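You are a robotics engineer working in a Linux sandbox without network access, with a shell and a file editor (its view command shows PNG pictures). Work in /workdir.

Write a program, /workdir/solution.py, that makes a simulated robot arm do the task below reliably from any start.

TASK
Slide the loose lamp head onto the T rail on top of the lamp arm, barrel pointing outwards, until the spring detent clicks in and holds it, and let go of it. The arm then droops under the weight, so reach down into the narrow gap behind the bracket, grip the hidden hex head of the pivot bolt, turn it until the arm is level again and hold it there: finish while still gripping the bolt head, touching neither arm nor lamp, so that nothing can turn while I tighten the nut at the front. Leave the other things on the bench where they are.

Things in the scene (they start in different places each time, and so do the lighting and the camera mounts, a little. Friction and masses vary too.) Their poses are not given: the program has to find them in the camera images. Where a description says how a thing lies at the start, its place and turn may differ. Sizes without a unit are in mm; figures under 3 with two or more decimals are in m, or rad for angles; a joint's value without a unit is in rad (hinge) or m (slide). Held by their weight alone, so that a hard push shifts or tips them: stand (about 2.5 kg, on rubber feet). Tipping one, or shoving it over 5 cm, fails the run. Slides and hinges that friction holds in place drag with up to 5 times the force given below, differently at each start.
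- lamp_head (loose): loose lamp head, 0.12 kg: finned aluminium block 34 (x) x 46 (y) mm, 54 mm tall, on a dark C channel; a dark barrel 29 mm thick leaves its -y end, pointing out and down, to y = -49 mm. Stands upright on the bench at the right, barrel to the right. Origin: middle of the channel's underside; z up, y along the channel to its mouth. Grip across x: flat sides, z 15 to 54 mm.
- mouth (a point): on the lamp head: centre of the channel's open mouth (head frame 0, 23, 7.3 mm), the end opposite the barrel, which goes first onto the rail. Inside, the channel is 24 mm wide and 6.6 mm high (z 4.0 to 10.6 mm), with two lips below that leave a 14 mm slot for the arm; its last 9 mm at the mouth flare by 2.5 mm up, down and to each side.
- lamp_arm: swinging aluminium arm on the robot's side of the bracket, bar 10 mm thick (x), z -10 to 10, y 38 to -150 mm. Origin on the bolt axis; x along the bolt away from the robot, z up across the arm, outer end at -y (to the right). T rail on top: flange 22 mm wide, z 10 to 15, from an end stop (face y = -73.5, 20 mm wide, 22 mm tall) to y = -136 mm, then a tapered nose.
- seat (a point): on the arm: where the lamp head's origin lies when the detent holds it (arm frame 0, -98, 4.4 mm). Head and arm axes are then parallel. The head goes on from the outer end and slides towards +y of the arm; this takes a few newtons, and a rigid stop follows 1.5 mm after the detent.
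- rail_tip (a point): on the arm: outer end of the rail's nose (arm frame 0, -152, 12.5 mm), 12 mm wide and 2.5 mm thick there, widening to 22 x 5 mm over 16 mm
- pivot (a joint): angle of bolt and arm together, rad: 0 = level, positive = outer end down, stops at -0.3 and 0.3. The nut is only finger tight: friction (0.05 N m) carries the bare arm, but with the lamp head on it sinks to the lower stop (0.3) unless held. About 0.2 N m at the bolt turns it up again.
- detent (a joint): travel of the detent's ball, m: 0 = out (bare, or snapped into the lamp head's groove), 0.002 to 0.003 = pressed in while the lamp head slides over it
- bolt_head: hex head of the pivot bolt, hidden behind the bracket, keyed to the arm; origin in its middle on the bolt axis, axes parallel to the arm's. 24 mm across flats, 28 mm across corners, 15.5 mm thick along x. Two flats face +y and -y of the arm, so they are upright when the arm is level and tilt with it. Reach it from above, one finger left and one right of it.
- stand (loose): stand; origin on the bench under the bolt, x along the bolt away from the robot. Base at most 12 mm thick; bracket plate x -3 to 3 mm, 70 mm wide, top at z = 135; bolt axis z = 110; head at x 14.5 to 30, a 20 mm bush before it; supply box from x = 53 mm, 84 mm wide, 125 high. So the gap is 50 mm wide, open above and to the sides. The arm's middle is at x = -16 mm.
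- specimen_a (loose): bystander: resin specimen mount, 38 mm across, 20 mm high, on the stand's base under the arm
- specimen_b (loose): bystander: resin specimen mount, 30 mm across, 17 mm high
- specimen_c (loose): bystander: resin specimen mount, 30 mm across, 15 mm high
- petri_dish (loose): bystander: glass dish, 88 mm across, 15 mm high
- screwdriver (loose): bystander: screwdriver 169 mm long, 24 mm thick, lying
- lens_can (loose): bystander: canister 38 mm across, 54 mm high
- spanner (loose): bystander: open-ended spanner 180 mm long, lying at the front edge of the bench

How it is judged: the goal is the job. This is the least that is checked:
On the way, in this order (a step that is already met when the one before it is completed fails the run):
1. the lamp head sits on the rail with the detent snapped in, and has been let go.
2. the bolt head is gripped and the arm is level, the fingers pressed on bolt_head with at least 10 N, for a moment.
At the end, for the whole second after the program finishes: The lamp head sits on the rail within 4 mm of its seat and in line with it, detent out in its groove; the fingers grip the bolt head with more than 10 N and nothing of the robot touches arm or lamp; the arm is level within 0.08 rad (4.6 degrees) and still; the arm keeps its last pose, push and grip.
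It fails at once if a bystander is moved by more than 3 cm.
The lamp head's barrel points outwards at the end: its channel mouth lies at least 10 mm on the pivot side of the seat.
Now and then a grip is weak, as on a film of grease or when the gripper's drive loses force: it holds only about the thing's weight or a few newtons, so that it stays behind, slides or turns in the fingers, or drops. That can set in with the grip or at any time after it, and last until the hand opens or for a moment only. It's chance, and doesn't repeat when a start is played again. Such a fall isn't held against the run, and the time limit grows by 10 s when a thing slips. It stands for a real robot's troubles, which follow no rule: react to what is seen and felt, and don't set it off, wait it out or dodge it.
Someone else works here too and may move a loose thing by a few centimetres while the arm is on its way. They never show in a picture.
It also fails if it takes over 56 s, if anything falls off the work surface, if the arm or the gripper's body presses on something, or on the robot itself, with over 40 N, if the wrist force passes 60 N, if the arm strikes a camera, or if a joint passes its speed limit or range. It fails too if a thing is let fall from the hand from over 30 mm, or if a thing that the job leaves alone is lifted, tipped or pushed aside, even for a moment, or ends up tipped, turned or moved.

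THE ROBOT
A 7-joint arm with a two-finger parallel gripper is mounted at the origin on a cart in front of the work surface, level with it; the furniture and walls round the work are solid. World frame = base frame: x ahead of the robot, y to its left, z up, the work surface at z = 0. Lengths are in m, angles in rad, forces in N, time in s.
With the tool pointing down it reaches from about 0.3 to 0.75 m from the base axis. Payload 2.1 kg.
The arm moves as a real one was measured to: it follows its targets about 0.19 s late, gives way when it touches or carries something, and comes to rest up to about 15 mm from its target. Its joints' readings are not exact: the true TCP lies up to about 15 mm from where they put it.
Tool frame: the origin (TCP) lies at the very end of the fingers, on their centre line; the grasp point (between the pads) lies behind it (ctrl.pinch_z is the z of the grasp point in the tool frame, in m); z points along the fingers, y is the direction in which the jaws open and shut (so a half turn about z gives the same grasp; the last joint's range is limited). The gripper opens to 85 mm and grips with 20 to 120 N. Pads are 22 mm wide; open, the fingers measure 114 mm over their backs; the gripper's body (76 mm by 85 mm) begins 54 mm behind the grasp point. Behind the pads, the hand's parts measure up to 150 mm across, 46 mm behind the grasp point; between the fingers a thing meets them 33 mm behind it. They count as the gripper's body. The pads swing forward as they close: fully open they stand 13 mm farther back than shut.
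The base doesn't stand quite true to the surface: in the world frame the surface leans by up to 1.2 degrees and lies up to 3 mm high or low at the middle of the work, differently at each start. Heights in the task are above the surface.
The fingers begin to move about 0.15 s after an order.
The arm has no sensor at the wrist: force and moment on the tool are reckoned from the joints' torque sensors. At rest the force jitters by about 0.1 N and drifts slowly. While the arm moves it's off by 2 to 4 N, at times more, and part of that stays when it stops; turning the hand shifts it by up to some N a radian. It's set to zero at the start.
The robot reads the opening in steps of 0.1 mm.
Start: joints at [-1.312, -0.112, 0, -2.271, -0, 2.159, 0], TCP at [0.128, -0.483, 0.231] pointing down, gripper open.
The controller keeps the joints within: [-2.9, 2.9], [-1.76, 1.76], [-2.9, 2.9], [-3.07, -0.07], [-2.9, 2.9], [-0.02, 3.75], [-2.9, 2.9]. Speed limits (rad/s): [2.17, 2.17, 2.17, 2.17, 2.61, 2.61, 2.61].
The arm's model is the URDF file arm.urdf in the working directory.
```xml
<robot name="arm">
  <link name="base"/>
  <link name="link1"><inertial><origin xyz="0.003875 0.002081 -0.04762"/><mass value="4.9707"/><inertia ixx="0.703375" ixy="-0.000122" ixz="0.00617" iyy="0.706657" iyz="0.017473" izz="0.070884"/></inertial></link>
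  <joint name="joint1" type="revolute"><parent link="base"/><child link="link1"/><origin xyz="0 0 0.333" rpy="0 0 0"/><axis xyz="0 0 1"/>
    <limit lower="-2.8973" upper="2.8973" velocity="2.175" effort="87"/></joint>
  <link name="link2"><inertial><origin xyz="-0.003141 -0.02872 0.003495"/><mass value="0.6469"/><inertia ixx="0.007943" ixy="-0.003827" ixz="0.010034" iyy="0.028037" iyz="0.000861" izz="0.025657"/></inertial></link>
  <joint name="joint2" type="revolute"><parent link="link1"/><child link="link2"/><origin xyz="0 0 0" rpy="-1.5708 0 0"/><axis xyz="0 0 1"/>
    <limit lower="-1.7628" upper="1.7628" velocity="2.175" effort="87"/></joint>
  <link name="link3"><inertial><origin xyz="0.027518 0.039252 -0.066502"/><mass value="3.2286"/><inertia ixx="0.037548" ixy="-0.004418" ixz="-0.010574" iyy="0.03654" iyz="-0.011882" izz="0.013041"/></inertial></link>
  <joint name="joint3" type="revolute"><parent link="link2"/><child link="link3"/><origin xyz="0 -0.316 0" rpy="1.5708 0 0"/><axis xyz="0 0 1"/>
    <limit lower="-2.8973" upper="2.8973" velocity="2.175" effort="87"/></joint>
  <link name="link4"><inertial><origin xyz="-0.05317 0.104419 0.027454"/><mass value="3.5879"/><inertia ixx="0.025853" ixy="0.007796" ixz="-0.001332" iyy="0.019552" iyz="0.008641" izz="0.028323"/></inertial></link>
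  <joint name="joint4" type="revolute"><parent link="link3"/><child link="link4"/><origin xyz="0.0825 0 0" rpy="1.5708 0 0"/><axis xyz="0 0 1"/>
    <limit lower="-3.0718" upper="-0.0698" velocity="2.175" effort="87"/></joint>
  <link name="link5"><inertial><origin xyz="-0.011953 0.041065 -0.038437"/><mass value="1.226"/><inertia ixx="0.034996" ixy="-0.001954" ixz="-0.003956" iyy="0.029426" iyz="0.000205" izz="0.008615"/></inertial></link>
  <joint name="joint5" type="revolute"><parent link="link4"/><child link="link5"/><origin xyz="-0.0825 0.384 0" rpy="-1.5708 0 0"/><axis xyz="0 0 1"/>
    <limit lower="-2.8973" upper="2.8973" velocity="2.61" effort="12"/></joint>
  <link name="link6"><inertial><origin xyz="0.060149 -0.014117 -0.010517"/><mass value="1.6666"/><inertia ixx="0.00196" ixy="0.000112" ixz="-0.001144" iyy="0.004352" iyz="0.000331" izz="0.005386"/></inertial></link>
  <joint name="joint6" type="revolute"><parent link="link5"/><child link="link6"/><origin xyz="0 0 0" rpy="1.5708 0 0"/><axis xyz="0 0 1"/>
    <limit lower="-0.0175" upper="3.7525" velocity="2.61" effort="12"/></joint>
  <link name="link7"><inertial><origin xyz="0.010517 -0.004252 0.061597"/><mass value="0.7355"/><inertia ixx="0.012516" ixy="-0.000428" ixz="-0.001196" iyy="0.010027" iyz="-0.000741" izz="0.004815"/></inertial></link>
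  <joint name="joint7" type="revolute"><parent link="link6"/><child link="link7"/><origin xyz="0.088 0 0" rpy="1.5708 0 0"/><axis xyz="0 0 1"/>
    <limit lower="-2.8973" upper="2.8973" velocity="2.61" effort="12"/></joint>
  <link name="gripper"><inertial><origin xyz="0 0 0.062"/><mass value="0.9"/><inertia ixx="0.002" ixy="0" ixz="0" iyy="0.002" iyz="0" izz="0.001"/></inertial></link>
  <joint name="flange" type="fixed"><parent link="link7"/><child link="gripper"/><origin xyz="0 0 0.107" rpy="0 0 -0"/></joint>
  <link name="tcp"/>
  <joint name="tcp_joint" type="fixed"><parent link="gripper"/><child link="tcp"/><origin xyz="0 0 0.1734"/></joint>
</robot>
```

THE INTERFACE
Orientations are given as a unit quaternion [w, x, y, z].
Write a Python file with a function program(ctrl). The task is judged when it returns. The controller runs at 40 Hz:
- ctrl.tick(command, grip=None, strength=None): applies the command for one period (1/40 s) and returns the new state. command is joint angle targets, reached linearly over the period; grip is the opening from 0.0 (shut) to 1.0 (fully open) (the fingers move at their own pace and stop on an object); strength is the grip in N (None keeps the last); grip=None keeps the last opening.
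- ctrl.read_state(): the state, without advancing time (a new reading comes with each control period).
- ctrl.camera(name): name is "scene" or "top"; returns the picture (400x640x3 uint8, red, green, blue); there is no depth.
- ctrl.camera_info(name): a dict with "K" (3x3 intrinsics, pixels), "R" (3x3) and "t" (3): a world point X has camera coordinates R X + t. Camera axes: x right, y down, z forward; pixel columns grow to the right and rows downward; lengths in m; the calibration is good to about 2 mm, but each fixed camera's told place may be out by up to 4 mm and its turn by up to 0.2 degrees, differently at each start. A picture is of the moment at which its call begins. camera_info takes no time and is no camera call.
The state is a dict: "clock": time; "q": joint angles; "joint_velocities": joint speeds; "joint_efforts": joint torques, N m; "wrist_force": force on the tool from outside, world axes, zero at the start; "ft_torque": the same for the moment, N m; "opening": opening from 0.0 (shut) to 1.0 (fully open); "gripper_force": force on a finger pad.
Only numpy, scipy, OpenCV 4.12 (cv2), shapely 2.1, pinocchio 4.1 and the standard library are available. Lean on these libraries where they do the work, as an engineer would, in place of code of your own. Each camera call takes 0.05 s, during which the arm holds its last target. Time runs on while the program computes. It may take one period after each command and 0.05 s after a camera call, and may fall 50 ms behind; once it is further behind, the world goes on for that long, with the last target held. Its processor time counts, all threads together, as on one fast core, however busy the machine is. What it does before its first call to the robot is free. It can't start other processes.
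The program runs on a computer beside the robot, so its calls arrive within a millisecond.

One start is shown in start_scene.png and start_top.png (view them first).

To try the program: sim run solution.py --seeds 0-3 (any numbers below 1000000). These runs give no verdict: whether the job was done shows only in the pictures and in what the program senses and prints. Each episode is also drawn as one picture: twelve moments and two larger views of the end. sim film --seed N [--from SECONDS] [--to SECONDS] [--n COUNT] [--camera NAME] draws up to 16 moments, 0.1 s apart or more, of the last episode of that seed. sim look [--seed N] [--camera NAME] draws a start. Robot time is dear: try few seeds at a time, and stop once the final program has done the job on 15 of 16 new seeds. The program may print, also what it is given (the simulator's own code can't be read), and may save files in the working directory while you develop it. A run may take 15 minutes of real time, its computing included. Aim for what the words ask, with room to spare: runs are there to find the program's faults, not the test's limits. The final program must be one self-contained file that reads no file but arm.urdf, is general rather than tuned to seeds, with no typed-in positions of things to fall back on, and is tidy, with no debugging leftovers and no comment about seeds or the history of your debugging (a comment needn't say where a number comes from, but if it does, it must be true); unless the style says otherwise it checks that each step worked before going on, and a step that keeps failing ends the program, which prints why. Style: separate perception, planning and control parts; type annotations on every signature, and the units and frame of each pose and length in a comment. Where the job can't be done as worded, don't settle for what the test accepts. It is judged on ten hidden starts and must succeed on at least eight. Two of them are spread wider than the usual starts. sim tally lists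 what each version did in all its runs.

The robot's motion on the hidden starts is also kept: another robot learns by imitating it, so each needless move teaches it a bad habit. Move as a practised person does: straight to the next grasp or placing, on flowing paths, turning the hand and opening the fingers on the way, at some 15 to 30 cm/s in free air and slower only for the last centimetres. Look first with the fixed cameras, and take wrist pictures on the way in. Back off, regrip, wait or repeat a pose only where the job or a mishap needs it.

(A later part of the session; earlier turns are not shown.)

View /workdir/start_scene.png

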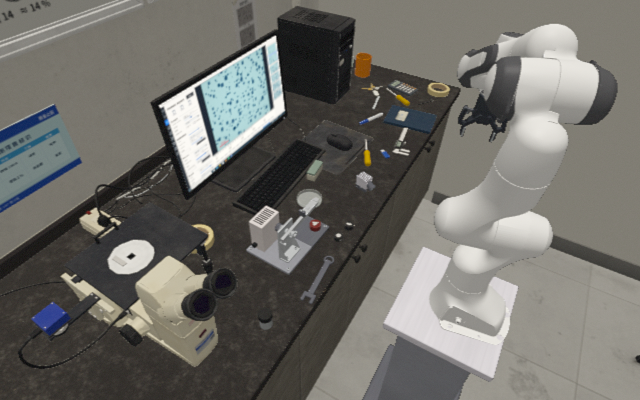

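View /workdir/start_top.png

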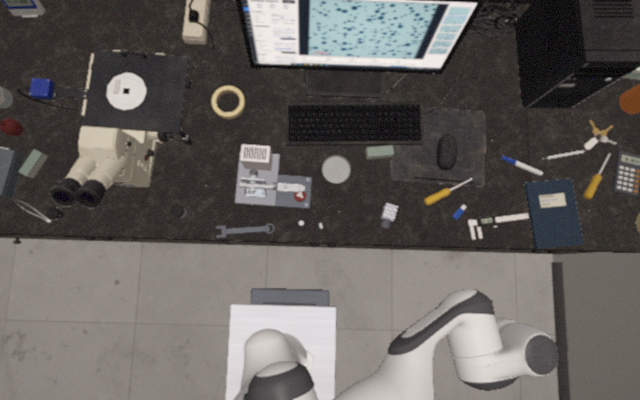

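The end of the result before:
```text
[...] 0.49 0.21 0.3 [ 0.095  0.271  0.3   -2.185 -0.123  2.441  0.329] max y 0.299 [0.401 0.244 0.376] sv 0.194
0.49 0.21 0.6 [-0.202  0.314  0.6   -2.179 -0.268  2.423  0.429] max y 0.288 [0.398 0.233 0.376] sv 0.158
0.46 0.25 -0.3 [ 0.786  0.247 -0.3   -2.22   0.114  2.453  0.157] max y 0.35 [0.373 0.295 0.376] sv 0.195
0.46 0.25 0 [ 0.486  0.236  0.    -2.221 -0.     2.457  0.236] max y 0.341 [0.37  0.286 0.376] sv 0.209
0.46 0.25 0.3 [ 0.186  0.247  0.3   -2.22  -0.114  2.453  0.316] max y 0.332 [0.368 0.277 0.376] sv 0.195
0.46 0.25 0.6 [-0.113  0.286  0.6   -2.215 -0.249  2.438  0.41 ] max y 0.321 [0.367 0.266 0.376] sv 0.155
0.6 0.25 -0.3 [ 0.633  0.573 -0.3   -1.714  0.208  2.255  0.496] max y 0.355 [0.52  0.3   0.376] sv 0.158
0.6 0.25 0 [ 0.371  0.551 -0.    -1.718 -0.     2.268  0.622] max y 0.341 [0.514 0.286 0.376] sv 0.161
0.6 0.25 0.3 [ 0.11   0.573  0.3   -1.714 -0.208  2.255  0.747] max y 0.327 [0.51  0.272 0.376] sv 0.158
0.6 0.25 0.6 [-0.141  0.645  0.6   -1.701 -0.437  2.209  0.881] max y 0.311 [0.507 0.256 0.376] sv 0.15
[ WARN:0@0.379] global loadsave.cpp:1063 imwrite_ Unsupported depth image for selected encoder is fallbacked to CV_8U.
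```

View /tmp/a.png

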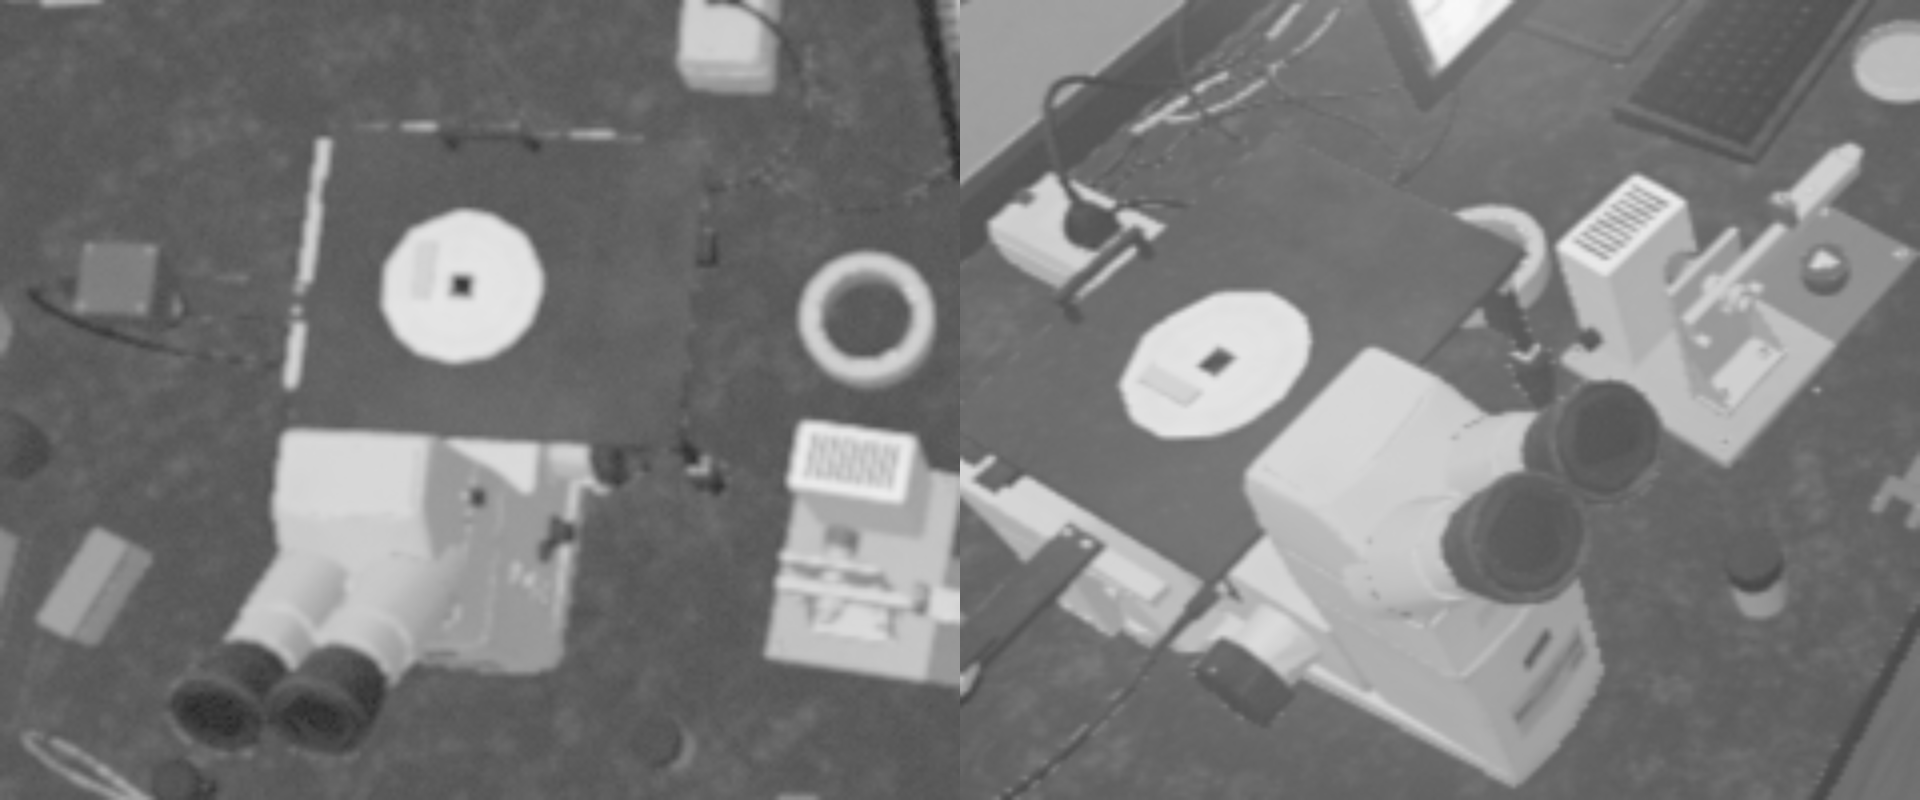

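```bash
cd /workdir; cp solution.py dev/v1.py; python - <<'E'
s=open('solution.py').read()
def rep(a,b):
    global s
    assert s.count(a)==1,(s.count(a),a);s=s.replace(a,b)
def sec(a,b,new):
    global s
    i=s.index(a);j=s.index(b,i) if b else len(s);s=s[:i]+new+s[j:]

rep('''def upright(place''','''def unit(vector: Array) -> Array:
    """The vector's direction."""
    return vector / np.linalg.norm(vector, axis=-1, keepdims=True)


def upright(place''')
rep('''    normals /= np.linalg.norm(normals, axis=1, keepdims=True)
''','''    normals = unit(normals)
''')
rep("along = (end - start) / np.linalg.norm(end - start) * half","along = unit(end - start) * half")
rep('''# ======================================================================================
# Perception: models''','''# The ways the lamp head can lie: its pose (m) in a level frame on the bench under its middle.
RESTS = {
    "upright": pose(),
    "on its mouth": pose((0, -0.03, 0.023), -X_AXIS * np.pi / 2),
    "on its fins": pose((0, 0, 0.054), Y_AXIS * np.pi),
    "on its +x side": pose((-0.03, 0, 0.017), Y_AXIS * np.pi / 2),
    "on its -x side": pose((0.03, 0, 0.017), -Y_AXIS * np.pi / 2)}


# ======================================================================================
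# Perception: models''')
rep('''    box((-11, 11), (-136, -73.5), (10, 15), 185), box((-10, 10), (-73.5, -65), (11, 32), 85),
    prism((-19, -5), ring(13, 6), 160))
''','''    box((-11, 11), (-136, -73.5), (10, 15), 185), prism((-19, -5), ring(13, 6), 160))
END_STOP = box((-10, 10), (-73.5, -65), (11, 32), 80)
''')
rep('''            Part(BRACKET, stand, subject), Part(LAMP_ARM, arm, subject)]
''','''            Part(BRACKET, stand, subject), Part(LAMP_ARM, arm, subject), Part(END_STOP, arm, subject)]


def together(stand: list[Part], others: list[Part], eye: Array) -> list[Part]:
    """The stand's parts and others on or above it, far to near from `eye` (m, world)."""
    stop_in_front = local(stand[-1].frame, eye)[1] > 0
    return stand[:-1] + others + stand[-1:] if stop_in_front else stand + others
''')

sec('WIDE_FIT = (2.0','# Capsules round','''WIDE_FIT = (2.0, 2.0, 1.3, 0.8, 0.6, 0.6)       # px of blur in each round of a fit
ROUGH_FIT = (2.0, 2.0, 1.3, 1.0)
CLOSE_FIT = (1.0, 0.6, 0.6, 0.6)
SURE_FIT, FAIR_FIT = 0.16, 0.27                 # misfits: needing no second thought; acceptable
BENCH_LEFT = np.array([0.5, 0.15, 0.0, 0.0])    # middles of the two areas searched (m, world)
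BENCH_RIGHT = np.array([0.5, -0.2, 0.0, 0.0])
ALL_TURNS = np.arange(24) * np.pi / 12 - np.pi

''')
rep('''    pixels: float           # how many were compared
''','''    pixels: float           # how many were compared

    def good(self, limit: float = FAIR_FIT) -> bool:
        """Whether enough of the thing was in view, and looked as it should."""
        return self.pixels > 100 and self.misfit < limit
''')
rep("SURE_FIT, FAIR_FIT = 0.16, 0.27                 # misfits: needing no second thought; acceptable\n","")
rep('''PIXEL_NOISE = 25.0                              # grey levels, model errors included
''','''PIXEL_NOISE = 25.0                              # grey levels, model errors included
SURE_FIT, FAIR_FIT = 0.15, 0.26                 # misfits: needs no second opinion; acceptable
''')

sec('class Eyes:','# ======================================================================================\n# Planning','''class Eyes:
    """Takes pictures and keeps the estimates. The arm goes on moving while it computes."""

    def __init__(self, ctrl: Any, arm: Arm) -> None:
        self.ctrl, self.arm = ctrl, arm
        self.bare: dict[str, Array] = {}
        self.stand_place = np.zeros(4)              # x, y, z, yaw (world)
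        self.lean = np.zeros(2)                     # of the bench about world x and y
        self.pivot = 0.0
        self.head_place = np.zeros(4)               # x, y, z, yaw (world) while on the bench
        self.rest = "upright"                       # how it lies there
        self.slide = 0.0                            # m inwards of the seat while on the rail
        self.nudges = np.zeros((2, 2))              # scene camera's, at the head and the stand (m)
        self.nudge_sites = np.array([-1.0, 1.0])    # world y of those two (m)
        self.offset = np.zeros(3)                   # the hand, robot to world (m)
        self.hold, self.side = np.zeros(3), 1       # the lamp head in the hand; see grip_frame
        self.spread = np.eye(6) * 0.007 ** 2        # covariance of offset and hold
        self.last_seen = arm.hand[:3, 3]            # where the hand was last measured (m, robot)

    @property
    def stand(self) -> Array:
        """The stand's world pose."""
        return upright(self.stand_place, self.lean)

    @property
    def lamp_arm(self) -> Array:
        """The lamp arm's world pose."""
        return arm_frame(self.stand, self.pivot)

    @property
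    def hand(self) -> Array:
        """The hand's world pose."""
        return pose(self.offset) @ self.arm.hand

    @property
    def loose_head(self) -> Array:
        """The lamp head's world pose while it lies on the bench."""
        return upright(self.head_place, self.lean) @ RESTS[self.rest]

    @property
    def held_head(self) -> Array:
        """The lamp head's world pose while it is in the hand."""
        return self.hand @ np.linalg.inv(grip_frame(self.hold, self.side))

    @property
    def mounted_head(self) -> Array:
        """The lamp head's world pose while it sits on the rail."""
        return self.lamp_arm @ pose(SEAT + self.slide * Y_AXIS)

    def take(self, cameras: Sequence[str] = ("top", "scene")) -> list[Picture]:
        """Pictures from the named cameras."""
        pictures = []
        for camera in cameras:
            self.arm.step(pause=CAMERA_TIME)
            q, gap, hand = self.arm.q, self.arm.gap, self.arm.hand
            grey = cv2.transform(np.float32(self.ctrl.camera(camera)), np.full((1, 3), 1 / 3))
            info = self.ctrl.camera_info(camera)
            picture = Picture(camera, grey, self.bare.get(camera, grey), np.ones(grey.shape, np.uint8),
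                              np.array(info["K"]), np.c_[info["R"], info["t"]], hand, hand_models(gap))
            for ends, radius in self.arm.kinematics.capsules(q, LINK_CAPSULES):
                depth = np.min(ends @ picture.view[2, :3]) + picture.view[2, 3]
                width = int(2 * (radius + 0.006) * picture.intrinsics[0, 0] / depth)
                cv2.line(picture.clear, *picture.project(ends + self.offset).astype(int).tolist(), 0, width)
            pictures.append(picture)
        return pictures

    def aligned(self, pictures: list[Picture], y: float) -> list[Picture]:
        """The pictures with the cameras set to agree for things near this world y (m)."""
        nudge = np.array([np.interp(y, self.nudge_sites, axis) for axis in self.nudges.T])
        return [picture.nudged(nudge) for picture in pictures]

    def fit(self, pictures: list[Picture], scene: Scene, guess: Array, spread: Array,
            steps: Numbers, blurs: Numbers, start: Array | None = None) -> Fit:
        """Fit a scene's unknowns to the pictures, given a guess with covariance `spread`.
        There is one round for each of the `blurs` (px), beginning at `start` or the guess."""
        values, prior = np.array(guess if start is None else start, float), np.linalg.inv(spread)
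        for blur in blurs:
            terms = []
            for picture in pictures:
                self.arm.keep_up()
                terms.append(compare(picture, scene, values, np.array(steps), blur))
            information, pull, unexplained, pixels = (sum(term) for term in zip(*terms))
            values += np.linalg.solve(prior + information, pull + prior @ (guess - values))
        return Fit(values, np.linalg.inv(prior + information), unexplained / max(pixels, 1), pixels)

    def best_fit(self, pictures: list[Picture], scene: Scene, guesses: Sequence[Array],
                 spread: Array, steps: Numbers) -> Fit:
        """Try several guesses roughly, and finish the fit of the best."""
        fits = [self.fit(pictures, scene, guess, spread, steps, ROUGH_FIT) for guess in guesses]
        best = min(fits, key=lambda fit: (not fit.good(1.0), fit.misfit))
        return self.fit(pictures, scene, best.values, spread, steps, CLOSE_FIT)

    def first_fit(self, pictures: list[Picture], scene: Scene, guess: Array, spread: Array,
                  steps: Numbers) -> Fit:
        """Fit a thing whose background has to be guessed from its surroundings."""
        start = guess
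        for margin, blurs in ((4, WIDE_FIT), (2, CLOSE_FIT), (1, CLOSE_FIT)):
            views = [replace(p, bare=erase(p.grey, *scene(start, p), margin)) for p in pictures]
            fit = self.fit(views, scene, guess, spread, steps, blurs, start)
            start = fit.values
        return fit

    def spot_stand(self, picture: Picture, start: Array, reach: float) -> Array:
        """The stand's rough place (x, y, z, yaw; world) within `reach` (m) of `start`."""
        def parts_at(place: Array) -> list[Part]:
            self.arm.keep_up()
            return stand_parts(upright(place, self.lean), self.pivot, True)

        place = search(picture, parts_at, start, reach, np.linspace(-0.45, 0.45, 7))[0]
        return search(picture, parts_at, place, 0.015, np.linspace(-0.1, 0.1, 5))[0]

    def spot_head(self, picture: Picture, rest: str, start: Array, reach: float, turns: Array,
                  count: int = 1) -> list[Array]:
        """Rough places (x, y, z, yaw; world) where the lamp head may lie; see search."""
        def parts_at(place: Array) -> list[Part]:
            self.arm.keep_up()
            return head_parts(upright(place, self.lean) @ RESTS[rest], picture.eye)

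        return search(picture, parts_at, start, reach, turns, count)

    def survey(self, pictures: list[Picture]) -> None:
        """From the first pictures, find the stand roughly, and the upright lamp head."""
        def scene(values: Array, picture: Picture) -> tuple[Picture, list[Part]]:
            return picture.nudged(values[4:]), head_parts(upright(values[:4], self.lean), picture.eye)

        top = pictures[0]
        self.stand_place = self.spot_stand(top, BENCH_LEFT, 0.25)
        top = replace(top, grey=erase(top.grey, top, stand_parts(self.stand, 0.0, True), 3))
        fits = []
        for place in self.spot_head(top, "upright", BENCH_RIGHT, 0.3, ALL_TURNS, 4):
            fits.append(self.first_fit(pictures, scene, np.r_[place, 0, 0],
                                       variances(0.01, 0.01, 0.005, 0.3, 0.006, 0.006),
                                       [0.001] * 3 + [0.04] + [0.001] * 2))
            if fits[-1].good(0.1):
                break
        fit = min(fits, key=lambda fit: (not fit.good(), fit.misfit))
        if not fit.good():
            raise Failure("no upright lamp head is to be seen on the bench")
        self.head_place = fit.values[:4]
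        self.nudges[:], self.nudge_sites[0] = fit.values[4:], self.head_place[1]
        self.bare = {p.camera: erase(p.grey, *scene(fit.values, p), 2) for p in pictures}

    def measure_stand(self, pictures: list[Picture]) -> None:
        """From the first pictures, refine stand, pivot, the bench's lean and the camera nudge."""
        def scene(values: Array, picture: Picture) -> tuple[Picture, list[Part]]:
            stand = upright(values[:4], values[4:6])
            return picture.nudged(values[7:]), stand_parts(stand, values[6], True)

        fit = self.first_fit(pictures, scene, np.r_[self.stand_place, 0, 0, 0, self.nudges[0]],
                             variances(0.02, 0.02, 0.004, 0.1, 0.012, 0.012, 0.2, 0.004, 0.004),
                             [0.001] * 3 + [0.01] * 4 + [0.001] * 2)
        if not fit.good():
            raise Failure("the stand is not to be seen")
        self.stand_place, self.lean, self.pivot = fit.values[:4], fit.values[4:6], fit.values[6]
        self.nudges[1], self.nudge_sites[1] = fit.values[7:], self.stand_place[1] - 0.1
        for picture in pictures:
            self.bare[picture.camera] = erase(self.bare[picture.camera], *scene(fit.values, picture), 2)

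    def track_stand(self, pictures: list[Picture], head: Array | None = None) -> None:
        """Follow the stand and its arm if they have moved. `head` is the lamp head's world pose
        if that may be in the way."""
        def scene(values: Array, picture: Picture) -> tuple[Picture, list[Part]]:
            stand = upright(np.insert(values[:3], 2, self.stand_place[2]), self.lean)
            held = [] if head is None else head_parts(head, picture.eye, False)
            return picture, together(stand_parts(stand, values[3], True),
                                     hand_parts(picture, self.offset, held, False), picture.eye)

        pictures = self.aligned(pictures, self.stand_place[1])
        guess = np.r_[np.delete(self.stand_place, 2), self.pivot]
        spread, steps = variances(0.01, 0.01, 0.1, 0.1), [0.001, 0.001, 0.01, 0.01]
        fit = self.fit(pictures, scene, guess, spread, steps, (1.0,))
        if fit.good(SURE_FIT) and np.all(np.abs(fit.values - guess) < (0.001, 0.001, 0.006, 0.015)):
            return
        guesses = [fit.values] if fit.good(SURE_FIT) else [guess] + [
            np.r_[np.delete(self.spot_stand(p, self.stand_place, 0.07), 2), self.pivot] for p in pictures]
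        fit = self.best_fit(pictures, scene, guesses, spread, steps)
        if not fit.good():
            raise Mishap("the stand is not to be seen")
        self.stand_place[[0, 1, 3]], self.pivot = fit.values[:3], fit.values[3]

    def fit_loose_head(self, pictures: list[Picture], rest: str, places: Sequence[Array]) -> Fit:
        """The best x, y and yaw (world) of the lamp head lying this way, near one of the places."""
        def scene(values: Array, picture: Picture) -> tuple[Picture, list[Part]]:
            head = upright(np.insert(values, 2, places[0][2]), self.lean) @ RESTS[rest]
            return picture, stand_parts(self.stand, self.pivot) + hand_parts(
                picture, self.offset, head_parts(head, picture.eye), False)

        return self.best_fit(self.aligned(pictures, places[0][1]), scene,
                             [np.delete(place, 2) for place in places],
                             variances(0.005, 0.005, 0.1), [0.001, 0.001, 0.04])

    def track_loose_head(self, pictures: list[Picture]) -> Fit:
        """Follow the lamp head on the bench, also if somebody has moved it."""
        fit = self.fit_loose_head(pictures, self.rest, [self.head_place])
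        if not fit.good(SURE_FIT):
            places = [self.spot_head(p, self.rest, self.head_place, 0.06, np.linspace(-0.6, 0.6, 5))[0]
                      for p in self.aligned(pictures, self.head_place[1])]
            other = self.fit_loose_head(pictures, self.rest, places)
            if other.good(0.8 * fit.misfit if fit.pixels else SURE_FIT):
                fit = other
        if fit.good():
            self.head_place[[0, 1, 3]] = fit.values
        return fit

    def find_fallen_head(self, pictures: list[Picture]) -> None:
        """Search the whole bench for the lamp head, however it lies."""
        top = pictures[0]
        grey = erase(top.grey, top, stand_parts(self.stand, self.pivot, True), 3)
        changed = cv2.dilate(np.uint8(np.abs(soften(grey - top.bare, 1.0)) > 25), np.ones((7, 7), np.uint8))
        bench = np.full_like(grey, np.median(top.bare[top.window(head_parts(self.loose_head, top.eye), 40)]))
        top = replace(top, grey=np.where(changed, grey, bench), bare=bench)
        options = []
        for rest in RESTS:
            place = self.spot_head(top, rest, BENCH_RIGHT, 0.35, ALL_TURNS)[0]
            place = top.point_at(top.project(place[:3]), self.bench_height(place)), place[3]
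            places = [np.r_[place[0], place[1] + turn] for turn in np.arange(4) * np.pi / 2]
            options.append((self.fit_loose_head(pictures, rest, places), rest, places[0][2]))
        fit, rest, height = min(options, key=lambda option: (not option[0].good(), option[0].misfit))
        if not fit.good():
            raise Failure("the lamp head is not to be seen lying on the bench")
        self.rest, self.head_place = rest, np.insert(fit.values, 2, height)

    def bench_height(self, place: Array) -> float:
        """World z (m) of the bench at a place's x and y, from where the lamp head last lay."""
        x, y = place[:2] - self.head_place[:2]
        return self.head_place[2] + self.lean[0] * y - self.lean[1] * x

    def hand_spread(self, picture: Picture) -> Array:
        """Covariance of offset and hold: the joints' errors tell differently at a new place."""
        drift = 0.001 + 0.015 * np.linalg.norm(picture.hand[:3, 3] - self.last_seen)
        return self.spread + variances(drift, drift, drift, 0.0005, 0.0005, 0.01)

    def track_fingers(self, pictures: list[Picture], head: Array) -> None:
        """Measure the open hand's offset, if its pads show. `head` is the lamp head's world pose."""
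        def scene(values: Array, picture: Picture) -> tuple[Picture, list[Part]]:
            hand = hand_parts(picture, values, head_parts(head, picture.eye, False), True)
            return picture, together(stand_parts(self.stand, self.pivot), hand, picture.eye)

        fit = self.fit(self.aligned(pictures, head[1, 3]), scene, self.offset,
                       self.hand_spread(pictures[0])[:3, :3], [0.001] * 3, WIDE_FIT)
        if fit.good():
            self.offset, self.last_seen = fit.values, pictures[0].hand[:3, 3]
            self.spread = block_diag(fit.spread, self.spread[3:, 3:])

    def note_grip(self, head: Array, side: int) -> None:
        """Work out how the lamp head (world pose) sits in the hand that has just closed on it."""
        hand = np.linalg.inv(head) @ self.hand
        self.hold, self.side = np.r_[hand[1:3, 3], np.arctan2(hand[1, 2], -hand[2, 2])], side
        follows = np.vstack([np.eye(3), head[:3, 1:3].T, np.zeros(3)])
        self.spread = follows @ self.spread[:3, :3] @ follows.T + variances(*[0.0015] * 5, 0.02)

    def track_held_head(self, pictures: list[Picture]) -> bool:
        """Measure the hand's offset and its hold. Returns whether the lamp head has slipped."""
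        def scene(values: Array, picture: Picture) -> tuple[Picture, list[Part]]:
            head = pose(values[:3]) @ picture.hand @ np.linalg.inv(grip_frame(values[3:], self.side))
            hand = hand_parts(picture, values[:3], head_parts(head, picture.eye), True)
            return picture, together(stand_parts(self.stand, self.pivot), hand, picture.eye)

        pictures = self.aligned(pictures, pictures[0].hand[1, 3])
        guess, spread = np.r_[self.offset, self.hold], self.hand_spread(pictures[0])
        steps = [0.001] * 5 + [0.04]
        fit = self.fit(pictures, scene, guess, spread, steps, WIDE_FIT)
        if not fit.good(SURE_FIT):
            slips = [(0, 0, 0), (0, 0.012, 0), (0.015, 0, 0), (0, 0.005, 0.45), (0, 0.005, -0.45)]
            other = self.best_fit(pictures, scene, [guess + np.r_[0, 0, 0, slip] for slip in slips],
                                  spread + variances(0, 0, 0, 0.01, 0.01, 0.3), steps)
            if other.good(0.85 * fit.misfit):
                fit = other
        if not fit.good():
            raise Mishap("the lamp head is not to be seen in the hand")
        self.offset, self.hold, self.spread = fit.values[:3], fit.values[3:], fit.spread
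        self.last_seen = pictures[0].hand[:3, 3]
        return bool(np.any(np.abs(self.hold - guess[3:]) > (0.009, 0.009, 0.15)))

    def track_lamp(self, pictures: list[Picture], pivots: Numbers, slides: Numbers = (0.0,)) -> bool:
        """Measure pivot (rad) and slide (m) from these guesses, with the lamp head on the rail.
        Returns whether it is there."""
        def scene(values: Array, picture: Picture) -> tuple[Picture, list[Part]]:
            stand = stand_parts(self.stand, values[0])
            stand[-2:] = [replace(part, subject=True) for part in stand[-2:]]
            head = head_parts(stand[-1].frame @ pose(SEAT + values[1] * Y_AXIS), picture.eye)
            return picture, together(stand, hand_parts(picture, self.offset, head, False), picture.eye)

        fit = self.best_fit(self.aligned(pictures, self.stand_place[1]), scene,
                            [np.array([pivot, slide]) for pivot in pivots for slide in slides],
                            variances(0.15, 0.01), [0.01, 0.001])
        if fit.good():
            self.pivot, self.slide = fit.values
        return fit.good()


''')
rep('''def upright(place''','''def variances(*deviations: float) -> Array:
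    """Covariance of independent unknowns with these standard deviations."""
    return np.diag(np.square(deviations))


def upright(place''')
rep("PERIOD = 1 / 40\nJOINT_PACE = 1.4            # rad/s, the most that a stroke asks of a joint\n","PERIOD = 1 / 40             # s\nCAMERA_TIME = 0.05          # s for which a picture holds up the arm's targets\n")

sec('ELBOW = 0.6','def from_stance','''JOINT_PACE = 0.65 * np.array([2.17] * 4 + [2.61] * 3)               # rad/s that a stroke may ask
FREE_SPEED = 0.27                     # m/s in free air
ELBOW = 0.6                           # rad at joint 3: keeps the forearm out of the top view
BOLT_GRASP = (0.042, 0.0, 0.004)      # m, arm frame: on the bolt head, near the gap's middle

# Holds (see grip_frame) for a lamp head that lies this way, best first. The more the hand is
# tilted, the longer the top camera sees the lamp head on its way to the rail.
HOLDS = {"upright": [(-0.003, 0.038, tilt) for tilt in (0.72, 0.6, 0.48, 0.36, 0.2, 0.0)],
         "on its mouth": [(-0.008, 0.038, tilt) for tilt in (0.75, 0.9)]}


def to_stance(hand: Array, twist_near: float, elbow: float) -> Array:
    """A hand pose as the vector that paths are made in, in the pose's own parent frame:
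    position (m), swing from straight down (rad about x and y), twist (rad) and elbow (rad)."""
    axis = np.cross(-Z_AXIS, hand[:3, 2])
    swing = axis / np.sinc(np.arccos(np.clip(-hand[2, 2], -1, 1)) / np.pi)
    x_axis = pin.exp3(-swing) @ hand[:3, 0]
    twist = (np.arctan2(x_axis[1], x_axis[0]) - twist_near + np.pi) % (2 * np.pi) - np.pi
    return np.r_[hand[:3, 3], swing[:2], twist_near + twist, elbow]


''')
sec('    def follow(self','def on_rail','''    def follow(self, start: Array, end: Array, q: Array, speed: float) -> tuple[Array, float]:
        """Joint angles along the line between two stances, from `q` at the first, and the time
        (s) that it takes at `speed` (m/s) or as fast as the joints may go."""
        path = [q]
        count = 1 + int(np.abs((end - start) / np.repeat([0.04, 0.2], [3, 4])).max())
        for stance in np.linspace(start, end, count + 1)[1:]:
            path.append(self.solve(stance, path[-1]))
        joint_time = count * np.max(np.abs(np.diff(path, axis=0)) / JOINT_PACE)
        return np.array(path), max(np.linalg.norm(end[:3] - start[:3]) / speed, joint_time, PERIOD)

    def route(self, stance: Array, q: Array,
              stops: Sequence[tuple[Array, float]]) -> tuple[float, Array]:
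        """The cost (s; infinite if out of range) of a tour of hand poses, each with its elbow
        angle, turning whichever way round is easier; and the stance at its first stop."""
        (hand, elbow), options = stops[0], []
        nearest = to_stance(hand, stance[5], elbow)
        for end in (nearest, nearest - np.copysign(2 * np.pi, nearest[5] - stance[5]) * np.eye(7)[5]):
            if abs(end[5] - stance[5]) > 4.2:
                continue
            path, cost = self.follow(stance, end, q, FREE_SPEED)
            cost += 0.1 * np.abs(np.diff(path, axis=0)).sum()
            if not (np.allclose(self.hand(path[-1]), hand, atol=0.002)
                    and np.all((path[1:] > EASY_LOW) & (path[1:] < EASY_HIGH))):
                cost = np.inf
            elif stops[1:]:
                cost += self.route(end, path[-1], stops[1:])[0]
            options.append((cost, end))
        return min(options, key=lambda option: option[0])


''')
sec('def choose_grip','@dataclass(frozen=True)\nclass Stroke','''def easiest(arm: Arm, tours: Sequence[Sequence[Array]],
            elbows: Numbers = (ELBOW,)) -> tuple[float, int, Array]:
    """Cost, index and first stance of the easiest of several tours of hand poses (robot frame).
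    The elbow angle (rad) at the first pose is chosen from `elbows`."""
    options = []
    for index, (first, *others) in enumerate(tours):
        for elbow in elbows:
            arm.keep_up()
            stops = [(first, elbow)] + [(hand, ELBOW) for hand in others]
            cost, stance = arm.kinematics.route(arm.goal, arm.goal_q, stops)
            options.append((cost, index, stance))
    return min(options, key=lambda option: option[:2])


def choose_grip(arm: Arm, head: Array, rest: str, lamp_arm: Array) -> tuple[Array, int, Array]:
    """Grip (hand pose in the lamp head's frame), side and stance with which the arm best reaches
    both the lamp head and the rail (world poses)."""
    best: tuple = (np.inf,)
    for rank, hold in enumerate(HOLDS[rest]):
        if best[0] < 0.8 * rank + 4.0:
            break
        grips = [grip_frame(hold, side) for side in (1, -1)]
        cost, index, stance = easiest(arm, [(head @ grip, on_rail(lamp_arm, ENTRY_Y) @ grip)
                                            for grip in grips], (ELBOW, 0.0, -ELBOW))
        if cost + 0.8 * rank < best[0]:
            best = cost + 0.8 * rank, grips[index], (1, -1)[index], stance
    if np.isinf(best[0]):
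        raise Failure("the lamp head is out of reach")
    return best[1:]


def choose_turnover(arm: Arm, lying: Array) -> tuple[Array, Array, Array]:
    """How to stand a lamp head that lies on a side or its fins on its mouth, from where it can
    be gripped properly. `lying` is its resting frame (world pose; y runs along its channel).
    Returns the hand's pose (world) before and after the quarter turn, and the first stance."""
    turn = pose((0, 0, 0.027)) @ pose(turn=-X_AXIS * np.pi / 2) @ pose((0, 0, -0.027))
    tours = []
    for tilt in (0.78, 0.6, 0.95):
        for side in (1, -1):
            grip = grip_frame((-0.006, 0.027, tilt), side)
            tours.append((lying @ grip, lying @ pose((0, 0, -0.004)) @ turn @ grip))
    cost, index, stance = easiest(arm, tours, (ELBOW, 0.0, -ELBOW))
    if np.isinf(cost):
        raise Failure("the fallen lamp head is out of reach")
    return *tours[index], stance


''')
rep("self.base = np.r_[to_stance(self.hand, 0.0)[:6], self.q[2]]     # stance before the strokes","self.base = to_stance(self.hand, 0.0, self.q[2])                # stance before the strokes")
sec('    def move(self','    def halt','''    def move(self, hand: Array, speed: float, ramp: float, start: float = 0.0,
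             like: Array | None = None) -> Stroke:
        """Add a stroke that takes the goal to a hand pose at up to `speed` (m/s), beginning at
        `start` (s) or now. Elbow and way round are as in the stance `like`, or else as before."""
        self.state, goal = self.ctrl.read_state(), self.goal
        target = to_stance(hand, *(goal if like is None else like)[5:])
        path, cruise = self.kinematics.follow(goal, target, self.goal_q, speed)
        self.strokes.append(Stroke(target - goal, max(start, self.clock), cruise, ramp))
        self.goal_q = path[-1]
        return self.strokes[-1]

''')
rep("self.base = np.r_[to_stance(self.hand, self.stance_at(self.clock)[5])[:6], self.q[2]]","self.base = to_stance(self.hand, self.stance_at(self.clock)[5], self.q[2])")
rep("if self.strokes and time.thread_time()","if self.clock < self.end and time.thread_time()")
rep("return max((stroke.end for stroke in self.strokes), default=0.0) + DELAY","return max((stroke.end + DELAY for stroke in self.strokes), default=0.0)")
rep("        self.watch: Callable[[], None] | None = None                    # may raise at each step\n","        self.watch: Callable[[], None] | None = None                    # may raise at each step\n        self.home = self.base\n")
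rep('''    def run_until(self''','''    def close(self, strength: float) -> None:
        """Close the fingers with this force (N) and wait until they stand."""
        self.jaws, self.strength = 0.0, strength
        self.run_until(self.clock + 0.9, lambda: self.state["gripper_force"] > strength / 2)
        self.run_until(self.clock + 0.08)

    def open(self, gap: float) -> None:
        """Open the fingers to a gap (m) and wait until they are nearly there."""
        self.jaws = gap
        self.run_until(self.clock + 0.8, lambda: self.gap > gap - 0.012)

    def holds(self, width: float, slack: float) -> bool:
        """Whether the fingers press firmly on something this wide (m), give or take `slack`."""
        return abs(self.gap - width) < slack and self.state["gripper_force"] > self.strength / 3

    def run_until(self''')

sec('FREE_SPEED = 0.27           # m/s\n',None,'''TRIES = 4
HEAD_JAWS, BOLT_JAWS = 0.072, 0.058       # m, openings on the way in
HEAD_GRIP, BOLT_GRIP = 80.0, 60.0         # N
BUMP = 9.0                                # N at which a descent is given up
PUSH = 5.5                                # N: more than the detent takes, less than shifts the stand
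STAND_OFF = ENTRY_Y - 0.012               # m, arm frame: where the lamp head waits to go on
LEVEL = 0.025                             # rad


def raised(frame: Array, height: float) -> Array:
    """A world pose moved straight up by `height` (m)."""
    return pose(Z_AXIS * height) @ frame


class Job:
    """The steps of the task. All poses here are in the world frame."""

    def __init__(self, ctrl: Any) -> None:
        self.arm = Arm(ctrl)
        self.eyes = Eyes(ctrl, self.arm)
        self.first_pictures: list[Picture] = []     # until the stand has been measured in them
        self.mounted = False                        # whether the lamp head is on the rail

    @property
    def goal(self) -> Array:
        """The hand pose at which the planned strokes end."""
        return pose(self.eyes.offset) @ from_stance(self.arm.goal)

    def reach(self, hand: Array, speed: float, ramp: float, start: float = 0.0,
              like: Array | None = None) -> Stroke:
        """Add a stroke to a hand pose; see Arm.move."""
        return self.arm.move(pose(-self.eyes.offset) @ hand, speed, ramp, start, like)

    def descend(self, hand: Array, speed: float, start: float = 0.0) -> bool:
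        """Move to a hand pose, feeling the way. Returns whether nothing stopped the hand."""
        arm = self.arm
        arm.tare = arm.force.copy()
        self.reach(hand, speed, 0.4, start)
        bumped = arm.run_until(arm.end - 0.15, lambda: np.linalg.norm(arm.load) > BUMP)
        if bumped:
            arm.relax()
        return not bumped

    def rise(self, height: float) -> None:
        """Move the hand straight up (m)."""
        self.reach(raised(self.goal, height), 0.18, 0.4)
        self.arm.run_until(self.arm.end - 0.2)

    def grip_loose_head(self, grip: Array, like: Array, width: float) -> None:
        """Go to the lamp head on the bench, watching it and the fingers, and close on it.
        `grip` is the hand's pose in its frame, `width` (m) its width between the pads."""
        arm, eyes = self.arm, self.eyes
        arm.jaws = min(HEAD_JAWS + width - HEAD_WIDTH, JAW_SPAN)
        over = self.reach(raised(eyes.loose_head @ grip, 0.11), FREE_SPEED, 0.5, arm.end - 0.4, like)
        self.reach(raised(eyes.loose_head @ grip, 0.042), 0.09, 0.5, over.end - 0.5)
        if self.first_pictures:
            eyes.measure_stand(self.first_pictures)
            self.first_pictures = []
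        arm.run_until(over.end - 0.25)
        for _ in range(2):
            pictures = eyes.take()
            fit = eyes.track_loose_head(pictures)
            eyes.track_fingers(pictures, eyes.loose_head)
            aim = self.reach(raised(eyes.loose_head @ grip, 0.042), 0.12, 0.3)
        if fit.good(1.0) and fit.misfit > 1.5 * FAIR_FIT:
            raise Mishap("the lamp head is no longer where it was")
        if not self.descend(eyes.loose_head @ grip, 0.09, aim.end - 0.3):
            raise Mishap("the hand met something on its way down to the lamp head")
        arm.close(HEAD_GRIP)
        if not arm.holds(width, 0.004):
            raise Mishap("the fingers have no firm grip on the lamp head")

    def turn_head_over(self) -> None:
        """Stand a lamp head that has fallen on a side or its fins on its mouth."""
        arm, eyes = self.arm, self.eyes
        lying = upright(eyes.head_place, eyes.lean)
        before, after, stance = choose_turnover(arm, lying)
        grip = np.linalg.inv(eyes.loose_head) @ before
        self.grip_loose_head(grip, stance, HEAD_WIDTH if eyes.rest == "on its fins" else HEAD_HEIGHT)
        after = upright(eyes.head_place, eyes.lean) @ np.linalg.inv(lying) @ after
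        lift = self.reach(raised(self.goal, 0.025), 0.1, 0.3)
        turn = self.reach(raised(after, 0.02), 0.1, 0.5, lift.start + 0.2,
                          easiest(arm, [[after]])[2])
        arm.run_until(turn.end - 0.3)
        self.descend(raised(after, -0.002), 0.05)
        arm.open(JAW_SPAN)
        head = after @ np.linalg.inv(grip)
        eyes.rest = "on its mouth"
        standing = head @ np.linalg.inv(RESTS[eyes.rest])
        eyes.head_place[[0, 1, 3]] = *standing[:2, 3], np.arctan2(standing[1, 0], standing[0, 0])
        self.rise(0.06)

    def pick_head(self) -> None:
        """Grip the lamp head across its flat sides, the hand tilted towards the barrel."""
        arm, eyes = self.arm, self.eyes
        if eyes.rest not in HOLDS:
            self.turn_head_over()
        grip, side, stance = choose_grip(arm, eyes.loose_head, eyes.rest, eyes.lamp_arm)
        self.grip_loose_head(grip, stance, HEAD_WIDTH)
        eyes.note_grip(eyes.loose_head, side)

    def rail(self, y: float) -> Array:
        """The hand pose that puts the held lamp head in line with the rail at this arm-frame y (m)."""
        return on_rail(self.eyes.lamp_arm, y) @ grip_frame(self.eyes.hold, self.eyes.side)

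    def watch_grip(self) -> None:
        """Break off if the fingers lose the lamp head or their force."""
        if not self.arm.holds(HEAD_WIDTH, 0.004):
            raise Mishap("the grip on the lamp head gave way")

    def line_up(self) -> None:
        """Look at the held lamp head and the rail, and correct the aim until two looks agree."""
        arm, eyes = self.arm, self.eyes
        for look in range(2 * TRIES):
            pictures = eyes.take()
            if eyes.track_held_head(pictures):
                raise Mishap("the lamp head has slipped in the fingers")
            eyes.track_stand(pictures, eyes.held_head)
            aim = self.reach(self.rail(STAND_OFF), 0.08, 0.3)
            if look and np.linalg.norm(aim.change[:3]) < 0.0025:
                arm.run_until(max(arm.end - 0.55, aim.end - 0.25))
                return
        raise Mishap("the lamp head does not stay in line with the rail")

    def carry_to_rail(self) -> None:
        """Lift the lamp head, turn it on the way and bring it in line with the rail's tip."""
        arm = self.arm
        far = self.rail(ENTRY_Y - 0.09 - 0.3 * max(0.0, 0.72 - self.eyes.hold[2]))
        stance = easiest(arm, [[far]])[2]
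        lift = self.reach(raised(self.goal, 0.07), 0.2, 0.4)
        over = self.reach(far, FREE_SPEED, 0.5, lift.start + 0.25, stance)
        self.reach(self.rail(STAND_OFF), 0.07, 0.5, over.end - 0.5)
        arm.watch = self.watch_grip
        arm.run_until(over.end - 0.2)
        self.line_up()
        arm.watch = None

    def push_home(self) -> bool:
        """Push the held lamp head along the rail until it stops. Returns whether a stop was felt.
        The stroke runs on past the seat, for a lamp head that slides back in the fingers."""
        arm, along = self.arm, self.eyes.lamp_arm[:3, 1]
        arm.tare = arm.force.copy()
        trim = arm.trim.copy()
        fast = self.reach(self.rail(SEAT[1] - 0.01), 0.05, 0.4)
        self.reach(self.rail(SEAT[1] + 0.028), 0.03, 0.4, fast.end - 0.4)

        def stopped() -> bool:
            lag = (arm.stance_at(arm.clock - DELAY)[:3] - arm.hand[:3, 3]) @ along
            return bool(-arm.load @ along > PUSH and lag > 0.004 or np.linalg.norm(arm.load) > 2 * PUSH)

        felt = arm.run_until(arm.end, stopped)
        arm.relax()
        arm.trim = trim
        return felt

    def slide_on(self) -> bool:
        """Slide the lamp head onto the rail. Returns whether it was felt to go home."""
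        arm, eyes = self.arm, self.eyes
        for _ in range(TRIES):
            felt = self.push_home()
            if not arm.holds(HEAD_WIDTH, 0.004) and arm.gap < HEAD_WIDTH - 0.004:
                raise Mishap("the lamp head has left the fingers")
            depth = local(eyes.lamp_arm, eyes.held_head[:3, 3])[1] - SEAT[1]
            slides = {0.0, min(depth, 0.0)} if felt else {0.0, -0.02, -0.04, ENTRY_Y - SEAT[1]}
            seen = eyes.track_lamp(eyes.take(["scene"]), [eyes.pivot], sorted(slides))
            if seen and eyes.slide > -0.03:
                self.mounted = True
                return felt and eyes.slide > -0.004
            print("the lamp head did not go onto the rail; lining it up again")
            self.reach(self.rail(STAND_OFF - 0.03), 0.08, 0.4)
            arm.run_until(arm.end - 0.2)
            self.line_up()
        raise Failure("the lamp head will not go onto the rail")

    def set_down(self) -> None:
        """Put the held lamp head back where it was picked up."""
        arm, eyes = self.arm, self.eyes
        hand = eyes.loose_head @ grip_frame(eyes.hold, eyes.side)
        if np.linalg.norm(hand[:3, 3] - self.goal[:3, 3]) > 0.01:
            stance = easiest(arm, [[hand]], (ELBOW, 0.0, -ELBOW))[2]
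            height = np.clip(self.goal[2, 3] - hand[2, 3], 0.0, 0.045)
            over = self.reach(raised(hand, height), FREE_SPEED, 0.5, like=stance)
            if not arm.run_until(over.end - 0.3, lambda: arm.gap < HEAD_WIDTH - 0.004):
                self.descend(raised(hand, -0.002), 0.06)
            arm.halt()

    def start_over(self) -> None:
        """After a mishap: free the hand and find the lamp head again."""
        arm, eyes = self.arm, self.eyes
        arm.watch = None
        arm.halt()
        if arm.jaws == 0 and abs(arm.gap - HEAD_WIDTH) < 0.004 and eyes.rest in HOLDS:
            self.set_down()
        arm.open(HEAD_JAWS)
        self.rise(max(0.13 - self.goal[2, 3], 0.0))
        if not eyes.track_loose_head(eyes.take()).good(SURE_FIT):
            arm.move(from_stance(arm.home), FREE_SPEED, 0.5, like=arm.home)
            arm.run_until(arm.end - 0.4)
            eyes.find_fallen_head(eyes.take())

    def regrip_on_rail(self) -> None:
        """Take a new grip on a lamp head that is on the rail but not home, and push again."""
        arm, eyes = self.arm, self.eyes
        grip = grip_frame((*HOLDS["upright"][0][:2], 0.45), eyes.side)
        self.reach(raised(eyes.mounted_head @ grip, 0.05), 0.18, 0.4)
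        arm.run_until(arm.end - 0.3)
        if not self.descend(eyes.mounted_head @ grip, 0.07):
            raise Failure("the hand cannot get back to the lamp head on the rail")
        arm.close(HEAD_GRIP)
        eyes.note_grip(eyes.mounted_head, eyes.side)

    def let_go(self) -> None:
        """Release the lamp head and start to lift the hand away."""
        self.arm.open(BOLT_JAWS)
        lift = self.reach(raised(self.goal, 0.065), 0.16, 0.4)
        self.arm.run_until(lift.start + 0.2)

    def see_lamp(self, pictures: list[Picture], slides: Numbers = (0.0,)) -> None:
        """Measure how far the lamp arm has sunk, and check that the lamp head is still on it."""
        if not self.eyes.track_lamp(pictures, (0.0, PIVOT_STOP / 2, PIVOT_STOP), slides):
            raise Mishap("the lamp head is not on the rail")

    def mount_head(self) -> None:
        """Put the lamp head on the rail, with the detent in, and let go."""
        eyes = self.eyes
        for _ in range(TRIES):
            try:
                self.pick_head()
                self.carry_to_rail()
                home = self.slide_on()
                for _ in range(TRIES):
                    self.let_go()
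                    self.see_lamp(eyes.take(["scene"]), (0.0,) if home else (0.0, -0.025, -0.05))
                    if eyes.slide > (-0.005 if home else -0.002):
                        return
                    print("the lamp head is short of its seat; gripping it again")
                    self.regrip_on_rail()
                    home = self.push_home()
                raise Failure("the detent will not snap in")
            except Mishap as mishap:
                print(f"{mishap}; starting over")
                self.start_over()
        raise Failure("the lamp head could not be mounted")

    def grip_bolt(self) -> bool:
        """Reach down into the gap, square to the bolt head, and grip it. Returns the hand's way
        round; see bolt_frame."""
        arm, eyes = self.arm, self.eyes
        _, flipped, stance = easiest(arm, [[bolt_frame(eyes.lamp_arm, 0.09, f)] for f in (False, True)])
        over = self.reach(bolt_frame(eyes.lamp_arm, 0.09, flipped), 0.2, 0.5, like=stance)
        self.reach(bolt_frame(eyes.lamp_arm, 0.05, flipped), 0.08, 0.5, over.end - 0.5)
        arm.run_until(over.end - 0.2)
        pictures = eyes.take(["scene"])
        eyes.track_stand(pictures, eyes.mounted_head)
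        self.see_lamp(pictures)
        eyes.track_fingers(pictures, eyes.mounted_head)
        aim = self.reach(bolt_frame(eyes.lamp_arm, 0.05, flipped), 0.08, 0.3)
        if not self.descend(bolt_frame(eyes.lamp_arm, 0.0, flipped), 0.08, aim.end - 0.3):
            raise Mishap("the hand met something on its way into the gap")
        arm.close(BOLT_GRIP)
        arm.relax()
        if not arm.holds(BOLT_WIDTH, 0.0025):
            raise Mishap("the fingers have no firm grip on the bolt head's flats")
        return flipped

    def turn_level(self) -> None:
        """Turn the gripped bolt about its axis until the lamp arm is seen to be level."""
        arm, eyes = self.arm, self.eyes
        for _ in range(TRIES):
            if abs(eyes.pivot) > LEVEL:
                axis = eyes.lamp_arm
                self.reach(axis @ pose(turn=-X_AXIS * eyes.pivot) @ np.linalg.inv(axis) @ self.goal,
                           0.05, 0.3 + 2 * abs(eyes.pivot))
                arm.run_until(arm.end)
            self.see_lamp(eyes.take(["scene"]))
            if not arm.holds(BOLT_WIDTH, 0.004):
                raise Mishap("the grip on the bolt head gave way")
            if abs(eyes.pivot) < 1.4 * LEVEL:
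                return
        raise Mishap("the lamp arm does not come level")

    def level_arm(self) -> None:
        """Level the lamp arm by its bolt and keep hold of it."""
        for _ in range(TRIES):
            try:
                self.grip_bolt()
                self.turn_level()
                return
            except Mishap as mishap:
                print(f"{mishap}; trying again")
                self.arm.halt()
                self.arm.open(BOLT_JAWS)
                self.rise(max(self.eyes.lamp_arm[2, 3] + 0.06 - self.goal[2, 3], 0.0))
        raise Failure("the lamp arm could not be levelled")

    def run(self) -> None:
        """The whole task."""
        self.first_pictures = self.eyes.take()
        self.eyes.survey(self.first_pictures)
        self.mount_head()
        self.level_arm()
        print(f"holding: lamp arm {np.degrees(self.eyes.pivot):+.1f} degrees from level, lamp head "
              f"{1000 * self.eyes.slide:+.1f} mm from its seat, grip {self.arm.state['gripper_force']:.0f} N")


def program(ctrl: Any) -> None:
    """Do the job, or print why it had to stop."""
    try:
        Job(ctrl).run()
    except Failure as failure:
        print(f"stopped: {failure}")
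''')
rep("BOLT_WIDTH = 0.024 ","HEAD_HEIGHT = 0.054                       # m\nBOLT_WIDTH = 0.024 ")
open('solution.py','w').write(s)
E
cat > dev/plan.py <<'E'
import sys;sys.path.insert(0,'dev');sys.path.insert(0,'.')
import solution as sol,pickle,numpy as np,time
np.set_printoptions(suppress=True,linewidth=170,precision=2)
st=pickle.load(open('data/s0.pkl','rb'))['state']
class C:
    pinch_z=-.0187
    def read_state(s):return st
a=sol.Arm(C());K=a.kinematics;LA=sol.arm_frame(sol.upright([.53,.18,0,0],[0,0]),0)
for x,y in((.48,-.29),(.40,-.22),(.55,-.23),(.41,-.38),(.54,-.41)):
    print(x,y)
    for yaw in np.arange(-3,3.1,.5):
        H=sol.upright([x,y,0,yaw],[0,0]);t=time.time()
        try:G,side,s=sol.choose_grip(a,H,'upright',LA)
        except sol.Failure: print(yaw,'FAIL');continue
        t=time.time()-t;p,t1=K.follow(a.goal,s,a.goal_q,.27);s2=K.route(s,p[-1],[(sol.on_rail(LA,-.26)@G,.6)])[1];p2,t2=K.follow(s,s2,p[-1],.27)
        print(f'  yaw {yaw:4.1f} tilt {np.arctan2(G[1,2],-G[2,2]):.2f} side {side:2d} t {t1:.1f} {t2:.1f} cpu {t:.2f}',p[-1],p2[-1][6].round(2))
E
python dev/plan.py
```

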